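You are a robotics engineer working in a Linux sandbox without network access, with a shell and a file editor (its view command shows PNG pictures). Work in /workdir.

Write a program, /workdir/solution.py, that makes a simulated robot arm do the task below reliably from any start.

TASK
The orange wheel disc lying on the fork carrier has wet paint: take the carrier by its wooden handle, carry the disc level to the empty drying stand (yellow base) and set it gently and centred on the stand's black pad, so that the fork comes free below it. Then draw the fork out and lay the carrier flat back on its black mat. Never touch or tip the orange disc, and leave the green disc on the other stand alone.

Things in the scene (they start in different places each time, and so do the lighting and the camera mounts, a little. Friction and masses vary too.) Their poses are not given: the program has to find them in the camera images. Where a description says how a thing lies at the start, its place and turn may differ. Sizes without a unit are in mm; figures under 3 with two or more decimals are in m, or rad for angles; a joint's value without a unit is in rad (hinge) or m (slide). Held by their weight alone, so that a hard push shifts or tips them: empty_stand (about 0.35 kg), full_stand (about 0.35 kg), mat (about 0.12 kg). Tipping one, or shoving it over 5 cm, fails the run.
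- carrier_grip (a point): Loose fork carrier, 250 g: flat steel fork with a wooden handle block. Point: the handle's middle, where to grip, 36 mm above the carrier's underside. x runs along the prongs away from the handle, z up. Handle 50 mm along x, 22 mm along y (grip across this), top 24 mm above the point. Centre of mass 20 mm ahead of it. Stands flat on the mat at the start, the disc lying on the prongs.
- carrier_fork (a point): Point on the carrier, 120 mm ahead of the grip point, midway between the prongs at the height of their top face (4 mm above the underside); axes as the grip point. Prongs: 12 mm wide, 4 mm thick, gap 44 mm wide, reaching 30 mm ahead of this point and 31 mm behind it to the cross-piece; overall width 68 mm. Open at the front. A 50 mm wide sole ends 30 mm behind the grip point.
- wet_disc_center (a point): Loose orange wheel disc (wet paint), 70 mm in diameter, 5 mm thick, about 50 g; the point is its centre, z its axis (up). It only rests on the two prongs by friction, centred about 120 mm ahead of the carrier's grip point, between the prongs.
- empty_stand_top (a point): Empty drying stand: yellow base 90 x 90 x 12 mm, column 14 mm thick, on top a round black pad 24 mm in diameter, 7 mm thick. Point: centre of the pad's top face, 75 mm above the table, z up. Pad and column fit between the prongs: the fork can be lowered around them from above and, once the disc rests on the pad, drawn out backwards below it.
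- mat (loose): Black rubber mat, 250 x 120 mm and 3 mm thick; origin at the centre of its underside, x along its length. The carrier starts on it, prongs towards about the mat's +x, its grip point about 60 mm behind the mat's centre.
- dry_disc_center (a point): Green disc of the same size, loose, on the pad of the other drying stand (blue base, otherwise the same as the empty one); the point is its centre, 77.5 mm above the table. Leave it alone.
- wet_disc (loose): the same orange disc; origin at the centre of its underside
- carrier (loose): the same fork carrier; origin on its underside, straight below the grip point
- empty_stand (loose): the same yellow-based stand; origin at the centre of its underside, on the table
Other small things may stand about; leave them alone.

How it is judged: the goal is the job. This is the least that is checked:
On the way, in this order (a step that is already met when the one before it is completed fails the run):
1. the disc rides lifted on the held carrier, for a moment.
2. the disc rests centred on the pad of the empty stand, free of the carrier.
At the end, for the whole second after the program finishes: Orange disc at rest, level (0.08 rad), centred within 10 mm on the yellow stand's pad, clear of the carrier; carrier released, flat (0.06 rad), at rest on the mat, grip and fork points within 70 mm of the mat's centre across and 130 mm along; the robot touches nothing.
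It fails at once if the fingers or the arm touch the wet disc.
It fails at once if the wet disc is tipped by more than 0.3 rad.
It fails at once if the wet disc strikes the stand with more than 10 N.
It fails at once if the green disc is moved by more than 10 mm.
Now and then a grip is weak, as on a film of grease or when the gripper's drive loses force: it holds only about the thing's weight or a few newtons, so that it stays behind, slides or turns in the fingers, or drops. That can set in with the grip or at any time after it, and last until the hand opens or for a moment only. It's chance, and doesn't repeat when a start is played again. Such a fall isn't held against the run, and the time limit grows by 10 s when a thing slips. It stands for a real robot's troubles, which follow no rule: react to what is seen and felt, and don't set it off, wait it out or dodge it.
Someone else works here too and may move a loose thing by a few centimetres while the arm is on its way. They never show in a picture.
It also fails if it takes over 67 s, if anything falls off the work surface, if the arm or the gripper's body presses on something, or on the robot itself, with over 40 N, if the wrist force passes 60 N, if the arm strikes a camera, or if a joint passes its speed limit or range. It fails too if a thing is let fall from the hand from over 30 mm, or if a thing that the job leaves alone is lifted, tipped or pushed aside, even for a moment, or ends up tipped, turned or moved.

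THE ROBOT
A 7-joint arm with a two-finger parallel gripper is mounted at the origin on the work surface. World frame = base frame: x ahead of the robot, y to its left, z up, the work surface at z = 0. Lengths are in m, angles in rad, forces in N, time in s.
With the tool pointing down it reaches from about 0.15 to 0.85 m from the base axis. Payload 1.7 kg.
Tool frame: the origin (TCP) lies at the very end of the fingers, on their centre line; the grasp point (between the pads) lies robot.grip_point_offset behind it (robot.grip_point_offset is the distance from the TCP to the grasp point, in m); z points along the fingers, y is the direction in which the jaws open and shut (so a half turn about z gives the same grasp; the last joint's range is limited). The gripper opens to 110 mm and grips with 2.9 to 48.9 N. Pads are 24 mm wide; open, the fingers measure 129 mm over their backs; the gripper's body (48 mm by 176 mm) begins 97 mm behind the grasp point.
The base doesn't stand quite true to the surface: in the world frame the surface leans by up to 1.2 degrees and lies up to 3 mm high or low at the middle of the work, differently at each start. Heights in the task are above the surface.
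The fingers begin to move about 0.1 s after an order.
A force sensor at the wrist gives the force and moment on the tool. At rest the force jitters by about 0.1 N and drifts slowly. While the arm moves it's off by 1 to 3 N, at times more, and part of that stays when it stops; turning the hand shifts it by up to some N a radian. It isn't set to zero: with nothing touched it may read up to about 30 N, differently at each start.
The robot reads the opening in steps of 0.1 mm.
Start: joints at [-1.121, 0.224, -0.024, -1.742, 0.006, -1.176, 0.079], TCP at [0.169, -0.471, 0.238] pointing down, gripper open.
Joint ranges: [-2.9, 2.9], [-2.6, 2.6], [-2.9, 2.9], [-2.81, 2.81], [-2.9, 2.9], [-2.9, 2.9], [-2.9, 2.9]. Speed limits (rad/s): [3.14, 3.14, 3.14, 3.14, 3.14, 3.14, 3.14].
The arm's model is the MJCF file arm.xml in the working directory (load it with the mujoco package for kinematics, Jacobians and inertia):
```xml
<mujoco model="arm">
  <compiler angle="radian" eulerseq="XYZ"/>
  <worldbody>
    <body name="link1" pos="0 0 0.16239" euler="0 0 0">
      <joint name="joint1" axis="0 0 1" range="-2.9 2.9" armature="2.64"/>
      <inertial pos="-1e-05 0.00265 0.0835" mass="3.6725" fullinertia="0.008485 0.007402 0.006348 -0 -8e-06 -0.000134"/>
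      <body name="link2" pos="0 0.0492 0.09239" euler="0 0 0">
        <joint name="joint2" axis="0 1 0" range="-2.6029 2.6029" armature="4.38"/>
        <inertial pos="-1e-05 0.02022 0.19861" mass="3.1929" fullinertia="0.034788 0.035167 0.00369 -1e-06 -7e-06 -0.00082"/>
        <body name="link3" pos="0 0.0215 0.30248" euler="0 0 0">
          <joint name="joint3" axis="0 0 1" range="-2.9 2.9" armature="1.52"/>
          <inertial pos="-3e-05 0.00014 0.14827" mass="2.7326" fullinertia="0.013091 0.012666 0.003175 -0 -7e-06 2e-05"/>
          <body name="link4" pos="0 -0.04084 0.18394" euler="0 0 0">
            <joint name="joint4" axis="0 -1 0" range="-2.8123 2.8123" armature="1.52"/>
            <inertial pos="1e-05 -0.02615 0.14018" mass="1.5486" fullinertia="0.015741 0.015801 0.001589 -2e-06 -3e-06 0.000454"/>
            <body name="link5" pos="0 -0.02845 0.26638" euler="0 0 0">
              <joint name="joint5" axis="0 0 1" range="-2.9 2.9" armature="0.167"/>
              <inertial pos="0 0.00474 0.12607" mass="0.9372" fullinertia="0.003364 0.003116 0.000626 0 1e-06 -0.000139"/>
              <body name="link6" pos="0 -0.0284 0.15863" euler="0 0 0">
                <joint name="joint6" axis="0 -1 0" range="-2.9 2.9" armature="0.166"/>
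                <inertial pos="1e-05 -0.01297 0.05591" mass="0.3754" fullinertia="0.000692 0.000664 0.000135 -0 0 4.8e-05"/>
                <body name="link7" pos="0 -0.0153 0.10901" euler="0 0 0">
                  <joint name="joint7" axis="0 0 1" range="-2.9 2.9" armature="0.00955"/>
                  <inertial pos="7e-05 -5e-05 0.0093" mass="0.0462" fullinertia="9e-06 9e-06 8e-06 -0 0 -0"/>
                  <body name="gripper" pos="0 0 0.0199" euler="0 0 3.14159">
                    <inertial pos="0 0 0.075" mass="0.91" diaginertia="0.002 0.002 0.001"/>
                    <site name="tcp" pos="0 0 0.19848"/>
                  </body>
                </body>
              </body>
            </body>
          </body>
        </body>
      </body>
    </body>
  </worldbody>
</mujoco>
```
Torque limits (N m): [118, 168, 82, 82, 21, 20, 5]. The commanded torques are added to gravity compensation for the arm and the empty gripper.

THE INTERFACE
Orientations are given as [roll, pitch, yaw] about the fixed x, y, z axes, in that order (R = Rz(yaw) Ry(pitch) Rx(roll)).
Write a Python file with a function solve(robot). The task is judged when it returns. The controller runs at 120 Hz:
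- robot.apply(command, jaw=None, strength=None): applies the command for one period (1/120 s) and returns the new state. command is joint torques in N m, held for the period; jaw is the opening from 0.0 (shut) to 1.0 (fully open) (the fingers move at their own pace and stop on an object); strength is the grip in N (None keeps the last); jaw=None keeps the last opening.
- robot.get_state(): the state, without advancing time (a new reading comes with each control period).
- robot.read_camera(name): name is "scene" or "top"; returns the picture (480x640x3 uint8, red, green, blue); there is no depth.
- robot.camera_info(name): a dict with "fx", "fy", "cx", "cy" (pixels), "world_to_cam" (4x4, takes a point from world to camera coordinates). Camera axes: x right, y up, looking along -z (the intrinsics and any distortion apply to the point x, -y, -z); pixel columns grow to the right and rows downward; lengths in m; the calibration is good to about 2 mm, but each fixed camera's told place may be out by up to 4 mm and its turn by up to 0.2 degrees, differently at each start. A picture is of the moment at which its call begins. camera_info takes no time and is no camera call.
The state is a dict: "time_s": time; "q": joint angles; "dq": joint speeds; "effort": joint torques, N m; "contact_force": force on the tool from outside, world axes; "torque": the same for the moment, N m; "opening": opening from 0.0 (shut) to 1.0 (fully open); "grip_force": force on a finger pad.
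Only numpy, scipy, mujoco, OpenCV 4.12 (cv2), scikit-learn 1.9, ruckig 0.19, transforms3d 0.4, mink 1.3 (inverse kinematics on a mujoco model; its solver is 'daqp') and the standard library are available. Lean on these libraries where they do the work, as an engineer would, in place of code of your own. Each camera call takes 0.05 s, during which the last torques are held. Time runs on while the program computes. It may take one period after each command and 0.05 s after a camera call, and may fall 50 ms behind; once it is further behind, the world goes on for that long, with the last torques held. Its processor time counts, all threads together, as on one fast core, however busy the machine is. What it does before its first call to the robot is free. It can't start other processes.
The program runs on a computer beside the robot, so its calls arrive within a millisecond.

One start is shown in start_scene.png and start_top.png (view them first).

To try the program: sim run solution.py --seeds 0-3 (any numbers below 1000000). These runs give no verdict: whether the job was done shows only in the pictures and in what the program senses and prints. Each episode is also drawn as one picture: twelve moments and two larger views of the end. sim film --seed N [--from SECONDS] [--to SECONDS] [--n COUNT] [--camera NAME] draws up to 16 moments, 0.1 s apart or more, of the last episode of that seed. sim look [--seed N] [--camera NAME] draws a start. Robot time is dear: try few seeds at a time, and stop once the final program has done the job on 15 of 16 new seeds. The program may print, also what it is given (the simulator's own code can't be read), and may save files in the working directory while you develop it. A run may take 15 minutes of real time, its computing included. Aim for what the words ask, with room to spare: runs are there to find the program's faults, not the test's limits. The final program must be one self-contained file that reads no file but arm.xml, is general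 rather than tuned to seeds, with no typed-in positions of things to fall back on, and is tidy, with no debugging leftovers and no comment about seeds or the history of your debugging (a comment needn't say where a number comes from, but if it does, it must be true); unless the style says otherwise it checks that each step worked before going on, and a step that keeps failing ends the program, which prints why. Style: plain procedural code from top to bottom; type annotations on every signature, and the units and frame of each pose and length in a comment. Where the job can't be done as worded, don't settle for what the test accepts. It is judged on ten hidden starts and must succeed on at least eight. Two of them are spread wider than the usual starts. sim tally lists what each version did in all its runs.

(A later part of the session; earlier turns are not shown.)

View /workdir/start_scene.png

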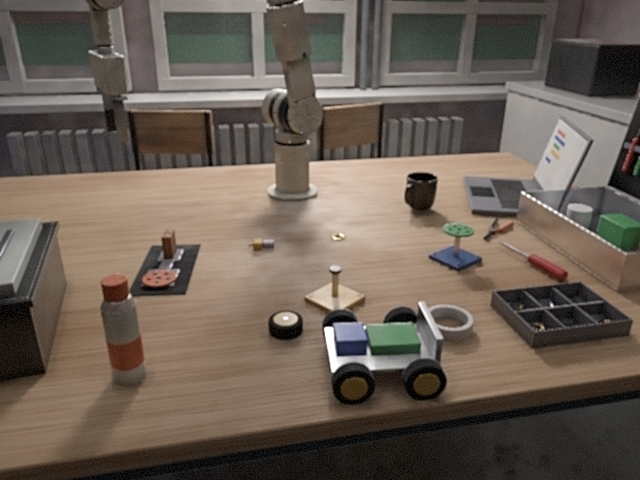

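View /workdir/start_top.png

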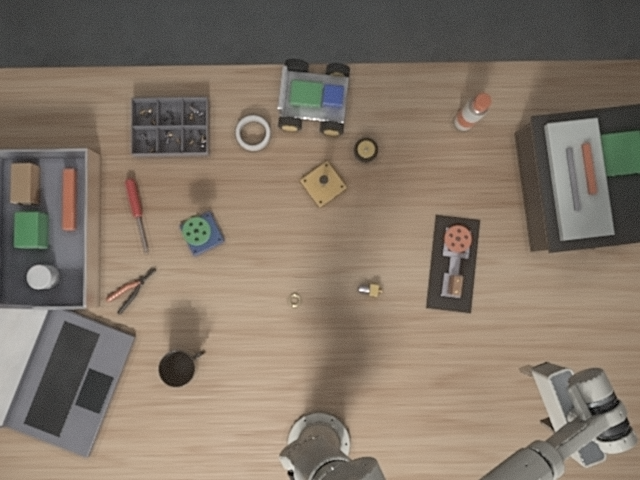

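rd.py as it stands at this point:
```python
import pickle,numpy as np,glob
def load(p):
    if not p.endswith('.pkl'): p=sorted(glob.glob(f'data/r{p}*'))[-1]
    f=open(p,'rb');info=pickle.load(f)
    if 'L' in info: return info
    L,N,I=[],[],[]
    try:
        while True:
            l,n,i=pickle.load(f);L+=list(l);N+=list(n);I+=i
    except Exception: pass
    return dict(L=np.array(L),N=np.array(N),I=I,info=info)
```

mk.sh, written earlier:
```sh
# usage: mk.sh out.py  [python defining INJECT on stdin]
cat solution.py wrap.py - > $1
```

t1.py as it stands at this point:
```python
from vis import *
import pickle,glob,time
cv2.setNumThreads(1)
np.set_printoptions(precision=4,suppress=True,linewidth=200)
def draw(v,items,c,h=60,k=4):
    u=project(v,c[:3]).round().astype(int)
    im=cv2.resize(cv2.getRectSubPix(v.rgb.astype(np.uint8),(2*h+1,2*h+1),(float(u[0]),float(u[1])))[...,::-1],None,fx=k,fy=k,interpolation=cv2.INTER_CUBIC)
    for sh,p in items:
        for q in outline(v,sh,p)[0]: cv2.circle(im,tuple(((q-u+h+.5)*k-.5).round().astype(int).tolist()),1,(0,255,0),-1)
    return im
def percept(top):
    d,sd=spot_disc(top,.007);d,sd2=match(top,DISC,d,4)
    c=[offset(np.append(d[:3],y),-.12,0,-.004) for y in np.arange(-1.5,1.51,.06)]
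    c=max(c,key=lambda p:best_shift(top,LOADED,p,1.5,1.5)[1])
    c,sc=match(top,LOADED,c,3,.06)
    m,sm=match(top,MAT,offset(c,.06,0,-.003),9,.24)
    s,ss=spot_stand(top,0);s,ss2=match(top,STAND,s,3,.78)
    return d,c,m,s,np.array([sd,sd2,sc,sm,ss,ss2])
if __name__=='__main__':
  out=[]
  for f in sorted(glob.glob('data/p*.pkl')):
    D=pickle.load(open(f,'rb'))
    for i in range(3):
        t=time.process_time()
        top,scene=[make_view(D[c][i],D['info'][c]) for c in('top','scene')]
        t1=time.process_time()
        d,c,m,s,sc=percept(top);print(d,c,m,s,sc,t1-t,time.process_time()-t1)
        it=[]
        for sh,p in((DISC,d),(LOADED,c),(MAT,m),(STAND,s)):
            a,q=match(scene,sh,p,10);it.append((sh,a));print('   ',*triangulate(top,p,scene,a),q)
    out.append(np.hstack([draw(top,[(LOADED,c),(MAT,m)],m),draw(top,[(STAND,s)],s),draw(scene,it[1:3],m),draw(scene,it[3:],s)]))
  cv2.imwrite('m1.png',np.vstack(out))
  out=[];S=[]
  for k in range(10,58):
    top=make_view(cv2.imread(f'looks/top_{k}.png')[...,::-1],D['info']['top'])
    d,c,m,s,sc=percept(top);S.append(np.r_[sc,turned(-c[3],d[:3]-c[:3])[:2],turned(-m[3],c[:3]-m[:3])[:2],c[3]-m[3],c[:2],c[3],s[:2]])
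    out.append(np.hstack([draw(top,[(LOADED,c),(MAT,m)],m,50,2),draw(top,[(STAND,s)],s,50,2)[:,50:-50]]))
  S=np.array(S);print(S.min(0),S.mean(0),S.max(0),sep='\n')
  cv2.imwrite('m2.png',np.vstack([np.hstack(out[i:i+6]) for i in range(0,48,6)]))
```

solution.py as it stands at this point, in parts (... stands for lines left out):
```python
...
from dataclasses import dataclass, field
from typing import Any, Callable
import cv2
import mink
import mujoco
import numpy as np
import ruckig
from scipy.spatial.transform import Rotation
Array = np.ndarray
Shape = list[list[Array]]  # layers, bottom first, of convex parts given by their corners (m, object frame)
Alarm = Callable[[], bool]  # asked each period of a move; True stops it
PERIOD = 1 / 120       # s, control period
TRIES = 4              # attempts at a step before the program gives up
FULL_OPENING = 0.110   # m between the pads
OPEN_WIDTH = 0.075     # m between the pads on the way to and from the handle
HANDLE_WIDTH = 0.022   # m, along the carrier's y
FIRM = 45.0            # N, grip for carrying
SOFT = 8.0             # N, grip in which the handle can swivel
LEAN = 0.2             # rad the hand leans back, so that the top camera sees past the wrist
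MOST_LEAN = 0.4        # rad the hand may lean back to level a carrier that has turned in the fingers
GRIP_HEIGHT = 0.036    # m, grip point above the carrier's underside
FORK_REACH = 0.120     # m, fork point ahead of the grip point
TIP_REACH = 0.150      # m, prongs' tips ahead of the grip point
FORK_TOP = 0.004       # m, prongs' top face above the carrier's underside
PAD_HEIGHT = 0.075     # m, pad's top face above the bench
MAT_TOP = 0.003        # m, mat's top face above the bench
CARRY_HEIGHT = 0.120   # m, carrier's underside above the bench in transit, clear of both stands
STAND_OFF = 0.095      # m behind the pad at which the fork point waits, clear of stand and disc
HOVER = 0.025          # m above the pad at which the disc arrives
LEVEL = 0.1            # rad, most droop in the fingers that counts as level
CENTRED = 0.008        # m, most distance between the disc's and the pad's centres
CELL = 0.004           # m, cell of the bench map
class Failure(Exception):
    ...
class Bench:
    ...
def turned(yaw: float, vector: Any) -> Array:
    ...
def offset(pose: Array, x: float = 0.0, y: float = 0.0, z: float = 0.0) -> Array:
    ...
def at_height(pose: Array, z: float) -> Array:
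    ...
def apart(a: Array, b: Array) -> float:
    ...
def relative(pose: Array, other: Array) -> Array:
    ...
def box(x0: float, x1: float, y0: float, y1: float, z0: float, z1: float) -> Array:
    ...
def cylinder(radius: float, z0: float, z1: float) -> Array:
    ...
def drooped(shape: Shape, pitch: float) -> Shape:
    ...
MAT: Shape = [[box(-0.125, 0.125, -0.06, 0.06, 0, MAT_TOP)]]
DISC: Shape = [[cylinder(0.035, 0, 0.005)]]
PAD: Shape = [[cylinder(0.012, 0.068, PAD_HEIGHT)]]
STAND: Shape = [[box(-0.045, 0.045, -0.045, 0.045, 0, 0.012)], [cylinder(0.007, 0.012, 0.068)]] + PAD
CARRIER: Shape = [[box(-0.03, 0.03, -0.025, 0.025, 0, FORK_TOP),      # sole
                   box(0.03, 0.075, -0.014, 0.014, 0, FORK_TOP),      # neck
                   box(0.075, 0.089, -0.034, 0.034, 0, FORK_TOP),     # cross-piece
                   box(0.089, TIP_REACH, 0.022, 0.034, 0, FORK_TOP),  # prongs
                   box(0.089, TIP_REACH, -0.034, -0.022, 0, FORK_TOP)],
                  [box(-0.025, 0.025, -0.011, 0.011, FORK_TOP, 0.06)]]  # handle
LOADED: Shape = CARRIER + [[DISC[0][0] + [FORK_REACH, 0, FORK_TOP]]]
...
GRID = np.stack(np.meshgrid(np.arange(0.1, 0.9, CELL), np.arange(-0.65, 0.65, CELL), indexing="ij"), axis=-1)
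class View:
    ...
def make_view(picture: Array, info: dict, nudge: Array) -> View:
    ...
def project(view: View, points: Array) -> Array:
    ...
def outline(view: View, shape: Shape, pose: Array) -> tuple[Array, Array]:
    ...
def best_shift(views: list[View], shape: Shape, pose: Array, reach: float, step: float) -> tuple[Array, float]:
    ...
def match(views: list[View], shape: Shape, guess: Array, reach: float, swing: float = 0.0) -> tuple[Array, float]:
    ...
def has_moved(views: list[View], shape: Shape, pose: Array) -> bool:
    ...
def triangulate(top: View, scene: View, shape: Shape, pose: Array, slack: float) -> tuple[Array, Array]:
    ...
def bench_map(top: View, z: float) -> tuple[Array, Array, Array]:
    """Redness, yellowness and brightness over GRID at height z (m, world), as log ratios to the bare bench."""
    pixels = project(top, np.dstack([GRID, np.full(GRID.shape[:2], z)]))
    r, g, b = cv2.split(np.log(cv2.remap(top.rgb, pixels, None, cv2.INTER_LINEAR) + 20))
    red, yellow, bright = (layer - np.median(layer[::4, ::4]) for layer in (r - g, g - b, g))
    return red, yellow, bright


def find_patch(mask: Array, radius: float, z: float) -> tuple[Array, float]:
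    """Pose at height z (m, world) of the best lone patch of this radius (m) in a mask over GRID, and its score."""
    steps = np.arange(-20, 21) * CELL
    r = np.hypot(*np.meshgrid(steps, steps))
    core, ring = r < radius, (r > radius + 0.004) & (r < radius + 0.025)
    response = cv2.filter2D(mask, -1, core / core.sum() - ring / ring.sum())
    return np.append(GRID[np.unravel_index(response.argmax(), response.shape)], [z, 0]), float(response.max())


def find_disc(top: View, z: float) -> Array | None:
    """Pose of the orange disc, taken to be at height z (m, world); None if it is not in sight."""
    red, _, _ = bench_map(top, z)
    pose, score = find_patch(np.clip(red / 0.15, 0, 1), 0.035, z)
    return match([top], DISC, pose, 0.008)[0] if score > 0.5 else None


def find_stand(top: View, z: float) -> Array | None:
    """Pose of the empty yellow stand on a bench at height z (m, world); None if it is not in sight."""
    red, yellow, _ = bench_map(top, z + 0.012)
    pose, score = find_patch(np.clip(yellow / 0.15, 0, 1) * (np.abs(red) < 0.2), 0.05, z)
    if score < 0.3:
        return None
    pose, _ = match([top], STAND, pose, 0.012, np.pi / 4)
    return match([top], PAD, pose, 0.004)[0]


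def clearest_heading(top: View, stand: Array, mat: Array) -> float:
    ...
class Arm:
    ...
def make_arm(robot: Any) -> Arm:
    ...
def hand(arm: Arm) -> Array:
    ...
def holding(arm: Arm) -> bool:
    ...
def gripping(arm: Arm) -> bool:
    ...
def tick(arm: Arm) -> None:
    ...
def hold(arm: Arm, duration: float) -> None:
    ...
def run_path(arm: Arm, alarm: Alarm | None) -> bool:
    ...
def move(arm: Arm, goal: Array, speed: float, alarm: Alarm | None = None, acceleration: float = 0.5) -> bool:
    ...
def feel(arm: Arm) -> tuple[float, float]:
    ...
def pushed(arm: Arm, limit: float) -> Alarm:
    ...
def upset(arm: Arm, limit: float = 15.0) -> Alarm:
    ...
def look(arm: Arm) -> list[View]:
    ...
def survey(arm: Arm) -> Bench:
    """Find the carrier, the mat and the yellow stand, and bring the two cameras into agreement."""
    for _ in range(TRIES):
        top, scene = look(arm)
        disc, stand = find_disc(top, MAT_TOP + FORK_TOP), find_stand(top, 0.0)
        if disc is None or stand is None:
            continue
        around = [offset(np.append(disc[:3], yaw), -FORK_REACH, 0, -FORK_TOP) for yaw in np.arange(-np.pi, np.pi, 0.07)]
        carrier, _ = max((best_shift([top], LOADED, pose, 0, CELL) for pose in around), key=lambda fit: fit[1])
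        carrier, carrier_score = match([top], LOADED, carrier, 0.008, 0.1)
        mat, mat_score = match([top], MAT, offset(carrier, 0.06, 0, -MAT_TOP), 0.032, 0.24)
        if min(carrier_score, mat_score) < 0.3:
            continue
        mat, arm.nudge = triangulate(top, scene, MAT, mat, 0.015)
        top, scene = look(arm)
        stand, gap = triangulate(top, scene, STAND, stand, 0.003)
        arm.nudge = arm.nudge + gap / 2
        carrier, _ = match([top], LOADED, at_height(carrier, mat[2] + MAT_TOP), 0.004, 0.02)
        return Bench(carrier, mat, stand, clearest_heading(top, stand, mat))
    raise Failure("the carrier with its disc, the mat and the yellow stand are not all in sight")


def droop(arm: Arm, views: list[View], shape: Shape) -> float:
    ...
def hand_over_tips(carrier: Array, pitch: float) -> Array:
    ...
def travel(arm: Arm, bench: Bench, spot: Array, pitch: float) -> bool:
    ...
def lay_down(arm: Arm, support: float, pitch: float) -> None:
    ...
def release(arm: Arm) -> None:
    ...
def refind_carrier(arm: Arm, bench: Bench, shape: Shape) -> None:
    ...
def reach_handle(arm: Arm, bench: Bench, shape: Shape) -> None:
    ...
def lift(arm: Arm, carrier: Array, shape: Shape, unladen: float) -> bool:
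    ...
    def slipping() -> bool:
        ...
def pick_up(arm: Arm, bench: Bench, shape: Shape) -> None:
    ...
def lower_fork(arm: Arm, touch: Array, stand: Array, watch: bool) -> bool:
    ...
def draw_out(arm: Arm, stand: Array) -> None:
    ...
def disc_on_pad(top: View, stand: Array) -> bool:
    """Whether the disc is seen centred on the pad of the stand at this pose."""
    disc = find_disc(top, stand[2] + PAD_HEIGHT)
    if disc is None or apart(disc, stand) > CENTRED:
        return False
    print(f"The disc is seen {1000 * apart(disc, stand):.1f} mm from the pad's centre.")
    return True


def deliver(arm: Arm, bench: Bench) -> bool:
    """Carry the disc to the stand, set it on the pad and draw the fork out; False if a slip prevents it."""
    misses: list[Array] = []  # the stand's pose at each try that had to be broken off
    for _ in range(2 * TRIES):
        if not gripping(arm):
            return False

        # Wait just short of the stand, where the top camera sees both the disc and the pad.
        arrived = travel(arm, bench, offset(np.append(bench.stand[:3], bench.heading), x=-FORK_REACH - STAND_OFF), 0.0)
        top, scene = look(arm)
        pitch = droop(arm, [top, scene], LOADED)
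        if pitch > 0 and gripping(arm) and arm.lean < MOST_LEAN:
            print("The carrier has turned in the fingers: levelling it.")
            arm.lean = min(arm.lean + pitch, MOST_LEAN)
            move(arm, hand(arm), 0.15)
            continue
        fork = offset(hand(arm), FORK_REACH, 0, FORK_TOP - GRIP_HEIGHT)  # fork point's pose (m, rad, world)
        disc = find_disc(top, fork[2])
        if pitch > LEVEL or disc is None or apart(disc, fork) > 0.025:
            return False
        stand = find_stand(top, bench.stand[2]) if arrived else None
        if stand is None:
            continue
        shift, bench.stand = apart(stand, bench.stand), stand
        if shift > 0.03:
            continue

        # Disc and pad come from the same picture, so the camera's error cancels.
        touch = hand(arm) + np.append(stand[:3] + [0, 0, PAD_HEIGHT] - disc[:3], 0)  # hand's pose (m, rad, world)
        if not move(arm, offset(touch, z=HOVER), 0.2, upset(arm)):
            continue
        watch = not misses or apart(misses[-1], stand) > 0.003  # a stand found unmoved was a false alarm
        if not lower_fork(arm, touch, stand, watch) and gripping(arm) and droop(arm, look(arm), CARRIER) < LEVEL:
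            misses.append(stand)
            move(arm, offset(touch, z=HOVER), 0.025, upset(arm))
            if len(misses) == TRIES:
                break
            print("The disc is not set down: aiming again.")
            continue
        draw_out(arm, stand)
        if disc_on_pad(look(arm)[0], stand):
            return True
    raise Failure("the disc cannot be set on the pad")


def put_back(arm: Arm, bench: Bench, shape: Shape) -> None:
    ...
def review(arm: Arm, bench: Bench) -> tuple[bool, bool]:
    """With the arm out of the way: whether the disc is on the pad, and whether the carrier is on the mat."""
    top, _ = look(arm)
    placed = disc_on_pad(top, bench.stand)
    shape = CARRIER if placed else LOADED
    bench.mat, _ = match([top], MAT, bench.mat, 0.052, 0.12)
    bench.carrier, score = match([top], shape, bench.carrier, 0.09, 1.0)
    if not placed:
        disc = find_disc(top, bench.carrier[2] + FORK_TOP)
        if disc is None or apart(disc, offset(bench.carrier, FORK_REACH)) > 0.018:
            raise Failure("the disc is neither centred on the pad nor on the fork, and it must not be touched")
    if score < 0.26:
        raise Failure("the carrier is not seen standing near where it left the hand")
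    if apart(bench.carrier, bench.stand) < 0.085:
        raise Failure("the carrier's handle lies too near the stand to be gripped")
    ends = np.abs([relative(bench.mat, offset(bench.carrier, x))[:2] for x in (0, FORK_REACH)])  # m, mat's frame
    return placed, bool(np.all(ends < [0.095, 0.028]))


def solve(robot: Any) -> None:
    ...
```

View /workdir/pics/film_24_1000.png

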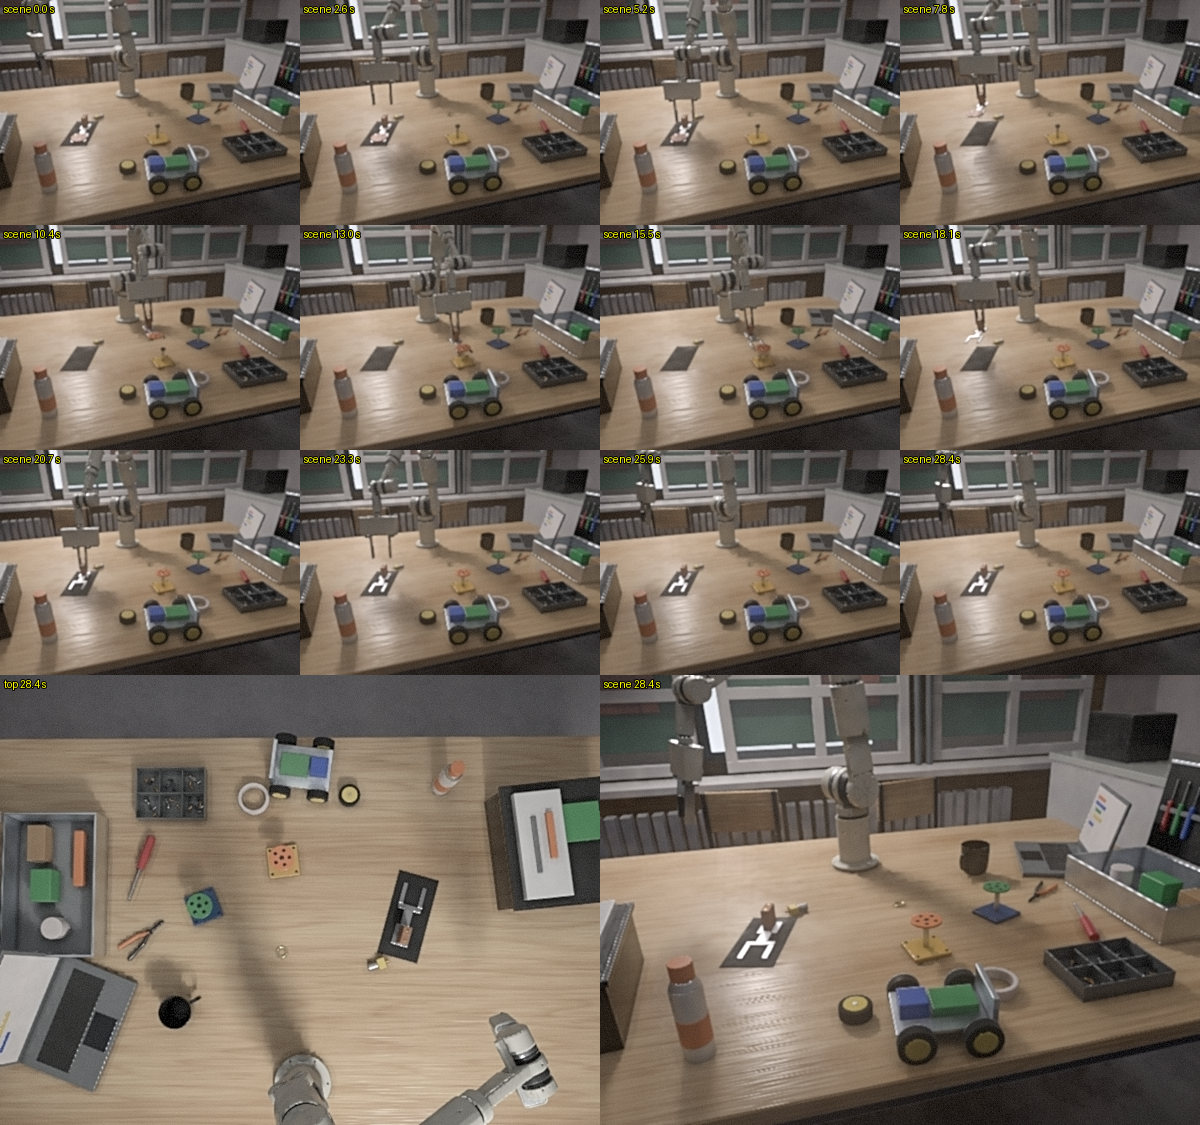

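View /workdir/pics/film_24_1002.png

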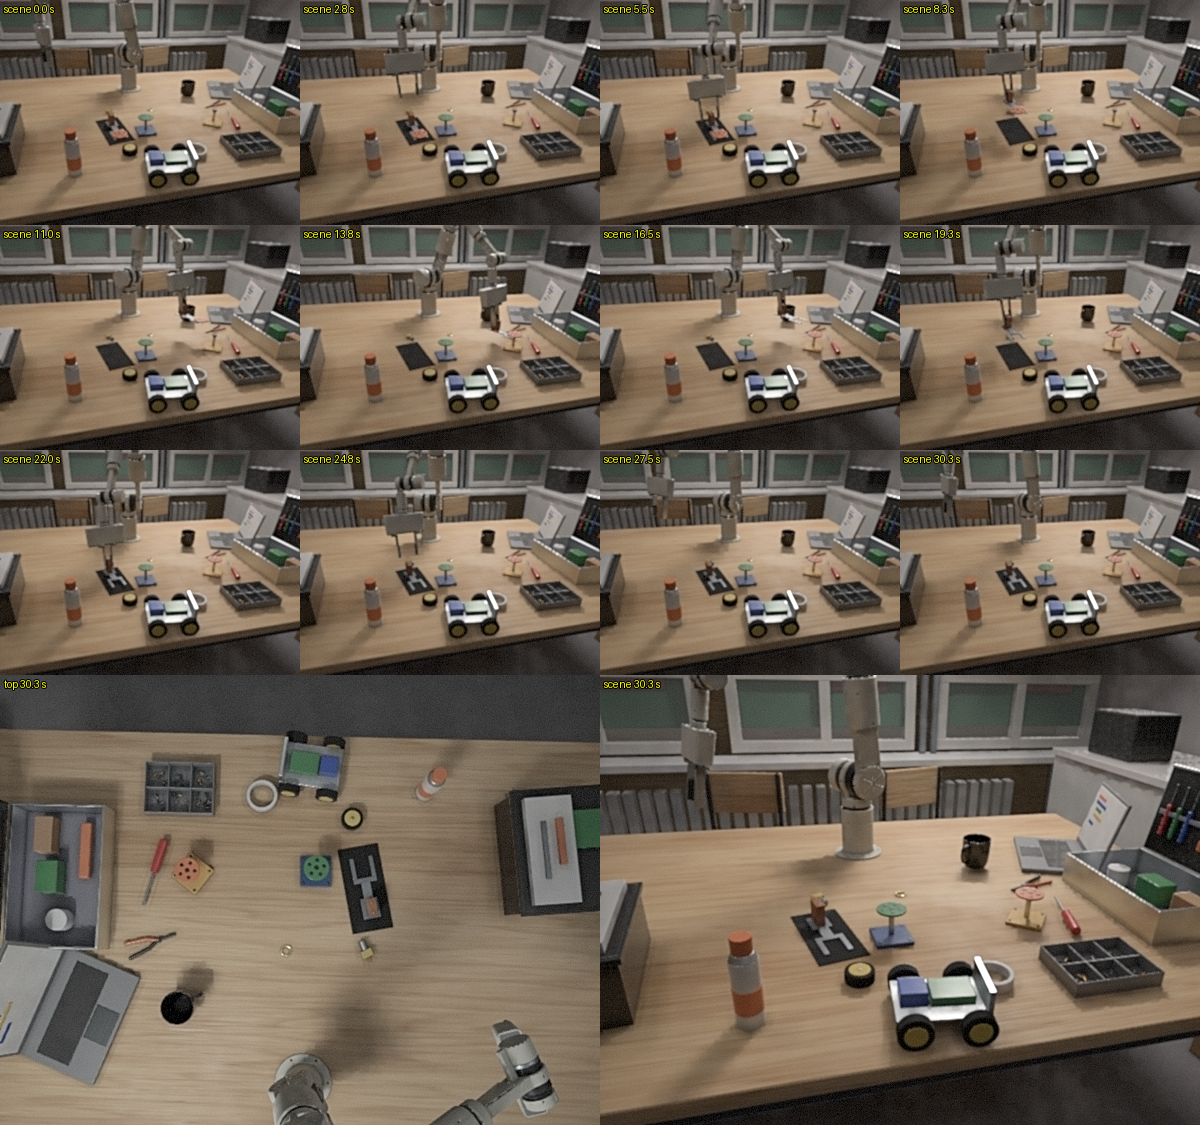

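```bash
cd /workdir; echo | sh mk.sh dev.py; sim run dev.py --seeds 1000 | grep -v 'scene score'; sim run dev.py --seeds 1002 | grep -v 'scene score'
```

```text
seed 1000: ran (29.17 s, 1.52 s of it while the program computed)
  peaks (forces smoothed over 0.04 s; joint_speed as a share of its limit): {'wrist_N': 6.37, 'joint_speed': 0.29}; upsets: ['empty_stand was moved 30 mm at 8.9 s']
  printed:
    log data/r01979_26914.pkl
      disc patch 0.9274211525917053
      stand patch 0.7066105008125305
      survey [ 0.4209 -0.2809  0.0128 -0.2646] [ 0.4735 -0.3034  0.0098 -0.2776] [0.6442 0.03   0.0014 0.12  ] [ 0.0004  0.0047 -0.0008] [0.0004 0.0018 0.0001] turn 0.0
      moved? [0.0009 0.     0.     0.    ] 0.457 0.998
      moved? [0.0013 0.     0.     0.    ] 0.449 0.999
      5.97 grip 21.8 44.8
      6.64 droop 0.0 0.43 1.0
      lift moment 0.228
      9.78 droop 0.03 0.32 1.0
      disc patch 0.8611427545547485
      9.78 disc [ 0.1203 -0.0036 -0.032 ]
      stand patch 0.7118555307388306
      moved? [ 0.0013 -0.0009  0.      0.    ] 0.274 0.997
      moved? [ 0.0067 -0.0014  0.      0.    ] 0.261 0.973
      relief 0.007 0.087
      disc patch 0.6951228976249695
      16.28 droop 0.03 0.31 1.0
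      disc patch 0.7140692472457886
      16.68 droop 0.03 0.31 1.0
      18.80 droop 0.0 0.37 1.0
      moved? [0. 0. 0. 0.] 0.473 1.0
      down -0.00010887938761360016 0.0
      disc patch 0.6984142065048218
      27.18 review [-0.0592  0.0034  0.0019] -0.01 0.49
      disc patch 0.6651086211204529
    Stopped: the disc is neither centred on the pad nor on the fork, and it must not be touched.
seed 1000 drawn, picture: /workdir/pics/film_25_1000.png
1 run
seed 1002: ran (30.32 s, 1.27 s of it while the program computed)
  peaks (forces smoothed over 0.04 s; joint_speed as a share of its limit): {'wrist_N': 7.1, 'joint_speed': 0.29}
  printed:
    log data/r43511_26954.pkl
      disc patch 0.9207735061645508
      stand patch 0.7110682725906372
      survey [ 0.5011 -0.1745  0.0095  0.2054] [ 0.5574 -0.1686  0.0065  0.2054] [ 0.5879  0.3337  0.0007 -0.633 ] [-0.0003 -0.0039  0.0008] [0.0009 0.0021 0.0006] turn 0.0
      moved? [-0.0009  0.0013  0.      0.    ] 0.446 1.003
      moved? [-0.0009  0.0017  0.      0.    ] 0.451 1.003
      6.53 grip 21.8 44.8
      7.19 droop 0.0 0.44 1.0
      lift moment 0.258
      10.62 droop 0.0 0.37 1.0
      disc patch 0.874451756477356
      10.62 disc [ 0.1168  0.0004 -0.032 ]
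      stand patch 0.7203346490859985
      moved? [-0.0004  0.      0.      0.    ] 0.318 1.002
      moved? [ 0.0058 -0.0035  0.      0.    ] 0.286 1.023
      relief 0.007 0.113
      disc patch 0.6996281743049622
      16.96 droop 0.0 0.37 1.0
      disc patch 0.666135311126709
      17.31 droop 0.0 0.37 1.0
      19.57 droop -0.03 0.33 1.0
      moved? [0.     0.0008 0.     0.    ] 0.489 1.005
      down -0.00019221272094693126 0.0
      disc patch 0.7000147700309753
      28.50 review [-0.0591 -0.0043  0.0024] 0.01 0.45
      disc patch 0.6213163137435913
    Stopped: the disc is neither centred on the pad nor on the fork, and it must not be touched.
seed 1002 drawn, picture: /workdir/pics/film_26_1002.png
1 run
```

```bash
cd /workdir; cat > t5.py <<'E'
import rd,numpy as np,cv2,solution as S
def draw(v,items,c,h=28,k=7):
    u=S.project(v,c[:3]).round().astype(int)
    im=cv2.resize(cv2.getRectSubPix(v.rgb.astype(np.uint8),(2*h+1,2*h+1),(float(u[0]),float(u[1])))[...,::-1],None,fx=k,fy=k,interpolation=cv2.INTER_CUBIC)
    for sh,p,col in items:
        for q in S.outline(v,sh,p)[0]: cv2.circle(im,tuple(((q-u+h+.5)*k-.5).round().astype(int).tolist()),2,col,-1)
    return im
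rows=[]
for k,z in(('01979',.0014),('43511',.0007)):
    D=rd.load(k);T=[(t,S.make_view(im,D['info'][n],np.zeros(3))) for t,n,im,q in D['I'] if n=='top']
    v=[v for t,v in T if t>9][0];st=S.find_stand(v,z);r=[draw(v,[(S.PAD,st,(0,255,0))],st)]
    for t,v in [x for x in T if x[0]>15.5][:2]+T[-1:]:
        d=S.find_disc(v,z+.075);p,_=S.find_patch(np.clip(S.bench_map(v,z+.075)[0]/.15,0,1),.035,z+.075)
        print(k,round(t,1),(d-st)[:2].round(4),(p-st)[:2].round(4));r.append(draw(v,[(S.DISC,d,(255,0,0)),(S.DISC,S.offset(st,z=.075),(0,255,0))],st))
    rows.append(np.hstack(r))
cv2.imwrite('m1.png',np.vstack(rows))
E
python t5.py
```

View /workdir/m1.png

```text
01979 16.3 [0.0003 0.0018] [0.0025 0.004 ]
01979 16.7 [ 0.2586 -0.4789] [ 0.2625 -0.492 ]
01979 27.2 [ 0.2639 -0.4818] [ 0.2625 -0.492 ]
43511 15.8 [ 0.2949 -0.6817] [ 0.3084 -0.6952]
43511 17.0 [ 0.2949 -0.6817] [ 0.3084 -0.6952]
43511 28.5 [ 0.2949 -0.679 ] [ 0.3084 -0.6912]
```

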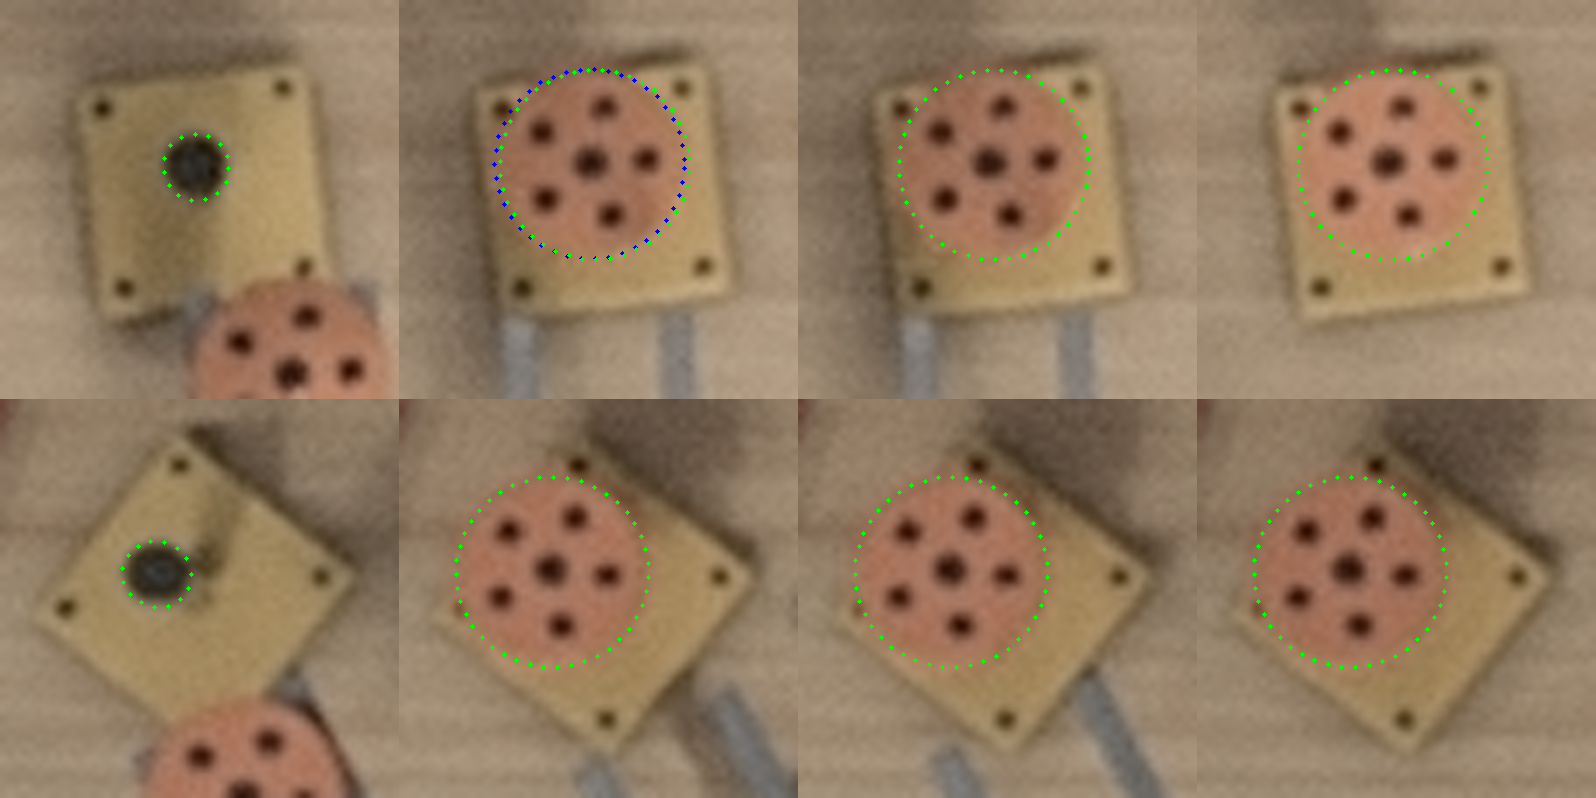

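```bash
cd /workdir; python - <<'E'
s=open('master.py').read()
def rep(a,b):
    global s
    assert s.count(a)==1,a
    s=s.replace(a,b)
def between(a,b,new):
    global s
    i=s.index(a);j=s.index(b,i)
    s=s[:i]+new+s[j:]
between('def find_patch','    return match([top], DISC, pose','''def cells_near(pose: Array, reach: float) -> Array:
    """Mask over GRID of the cells within reach (m) of a pose."""
    return np.linalg.norm(GRID - pose[:2], axis=-1) < reach


def cells_on_dark(top: View) -> Array:
    """Mask over GRID of the cells with much dark ground about them, as on the mat."""
    _, _, bright = bench_map(top, MAT_TOP)
    return cv2.blur((bright < -0.35).astype(np.float32), (29, 29)) > 0.25


def find_patch(mask: Array, radius: float, z: float, where: Array) -> tuple[Array, float]:
    """Pose at height z (m, world) and score of the mask's best lone patch of this radius (m) centred in `where`."""
    steps = np.arange(-20, 21) * CELL
    r = np.hypot(*np.meshgrid(steps, steps))
    core, ring = r < radius, (r > radius + 0.004) & (r < radius + 0.025)
    response = cv2.filter2D(mask, -1, core / core.sum() - ring / ring.sum()) * where
    return np.append(GRID[np.unravel_index(response.argmax(), response.shape)], [z, 0]), float(response.max())


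def find_disc(top: View, z: float, where: Array) -> Array | None:
    """Pose of the orange disc, taken to be at height z (m, world); None if it is not seen in these cells."""
    red, _, _ = bench_map(top, z)
    pose, score = find_patch(np.clip(red / 0.15, 0, 1), 0.035, z, where)
    print("  disc patch", score)  #DBG
''')
rep("if score > 0.5 else None","if score > 0.4 else None")
rep('''def find_stand(top: View, z: float) -> Array | None:
    """Pose of the empty yellow stand on a bench at height z (m, world); None if it is not in sight."""''','''def find_stand(top: View, z: float, where: Array) -> Array | None:
    """Pose of the empty yellow stand on a bench at height z (m, world); None if it is not seen in these cells."""''')
rep("< 0.2), 0.05, z)","< 0.2), 0.05, z, where)")
rep("        disc, stand = find_disc(top, MAT_TOP + FORK_TOP), find_stand(top, 0.0)\n","        disc = find_disc(top, MAT_TOP + FORK_TOP, cells_on_dark(top))\n        stand = find_stand(top, 0.0, np.ones(GRID.shape[:2], bool))\n")
rep("find_disc(top, stand[2] + PAD_HEIGHT)","find_disc(top, stand[2] + PAD_HEIGHT, cells_near(stand, 0.04))")
rep("find_disc(top, fork[2])","find_disc(top, fork[2], cells_near(fork, 0.04))")
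rep("find_stand(top, bench.stand[2])","find_stand(top, bench.stand[2], cells_near(bench.stand, 0.12))")
rep('''        disc = find_disc(top, bench.carrier[2] + FORK_TOP)
        if disc is None or apart(disc, offset(bench.carrier, FORK_REACH)) > 0.018:''','''        fork = offset(bench.carrier, FORK_REACH, 0, FORK_TOP)  # fork point's pose (m, rad, world)
        disc = find_disc(top, fork[2], cells_near(fork, 0.04))
        if disc is None or apart(disc, fork) > 0.018:''')
open('master.py','w').write(s)
open('solution.py','w').write(''.join(l for l in s.splitlines(True) if '#DBG' not in l))
E
awk 'length>120{print FNR": "length}' solution.py
cat > t6.py <<'E'
import rd,numpy as np,cv2,glob,solution as S
np.set_printoptions(precision=3,suppress=True,linewidth=200)
Ds=[rd.load(f) for f in sorted(glob.glob('data/r*'))]
info=Ds[0]['info']['top']
ims=[(cv2.imread(f'looks/top_{k}.png')[...,::-1],info) for k in range(10,58)]+[(D['I'][0][2],D['info']['top']) for D in Ds]
ALL=np.ones(S.GRID.shape[:2],bool)
for name,f in[('plain',lambda i:i),('haze',lambda i:(i*.65+53).astype(np.uint8)),('dim',lambda i:(i*.55).astype(np.uint8))]:
  R=[]
  for im,inf in ims:
    v=S.make_view(f(im),inf,np.zeros(3));red=np.clip(S.bench_map(v,.007)[0]/.15,0,1);w=S.cells_on_dark(v)
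    p,a=S.find_patch(red,.035,0,w);_,b=S.find_patch(red,.035,0,w&~S.cells_near(p,.07))
    dark=cv2.blur((S.bench_map(v,.003)[2]<-.35).astype(np.float32),(29,29))[S.cells_near(p,.005)].min()
    r,y,_=S.bench_map(v,.012);m=np.clip(y/.15,0,1)*(np.abs(r)<.2);q,c=S.find_patch(m,.05,0,ALL);_,d=S.find_patch(m,.05,0,~S.cells_near(q,.1))
    R.append([a,b,a-b,dark,c,d,c-d])
  print(name,'[disc, rival, gap, dark, stand, rival, gap] min',np.min(R,0),'max',np.max(R,0))
S.print=lambda *a:None
for D in Ds:
    T=[(t,im) for t,n,im,q in D['I'] if n=='top'];mk=lambda im:S.make_view(im,D['info']['top'],np.zeros(3))
    st=None
    for t,im in T[:-1]:
        v=mk(im);r,y,_=S.bench_map(v,.012);q,c=S.find_patch(np.clip(y/.15,0,1)*(np.abs(r)<.2),.05,0,ALL)
        if c>.6: st=S.find_stand(v,0,ALL)
    v=mk(T[-1][1]);p,a=S.find_patch(np.clip(S.bench_map(v,.075)[0]/.15,0,1),.035,0,S.cells_near(st,.04));d=S.find_disc(v,.075,S.cells_near(st,.04))
    print(round(a,2),None if d is None else round(1000*S.apart(d,st),1),end=' | ')
E
python t6.py
```

```text
plain [disc, rival, gap, dark, stand, rival, gap] min [0.855 0.07  0.172 0.432 0.485 0.213 0.15 ] max [0.941 0.742 0.839 0.666 0.807 0.42  0.561]
haze [disc, rival, gap, dark, stand, rival, gap] min [0.007 0.004 0.001 0.22  0.308 0.075 0.134] max [0.898 0.655 0.845 0.545 0.625 0.185 0.478]
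dim [disc, rival, gap, dark, stand, rival, gap] min [0.809 0.057 0.177 0.403 0.437 0.168 0.135] max [0.949 0.737 0.859 0.633 0.785 0.341 0.551]
0.69 1.4 | 0.86 0.5 | 0.76 1.6 | 0.84 0.9 | 0.86 0.5 | 0.7 1.1 | 0.01 None | 0.82 2.7 | 0.83 0.6 | 0.66 1.4 | 0.83 0.7 | 0.75 2.1 | 0.65 1.3 | 0.83 1.4 | 0.84 2.1 | 0.83 1.5 | 0.87 0.5 | 0.8 0.5 | 0.91 3.0 |
```

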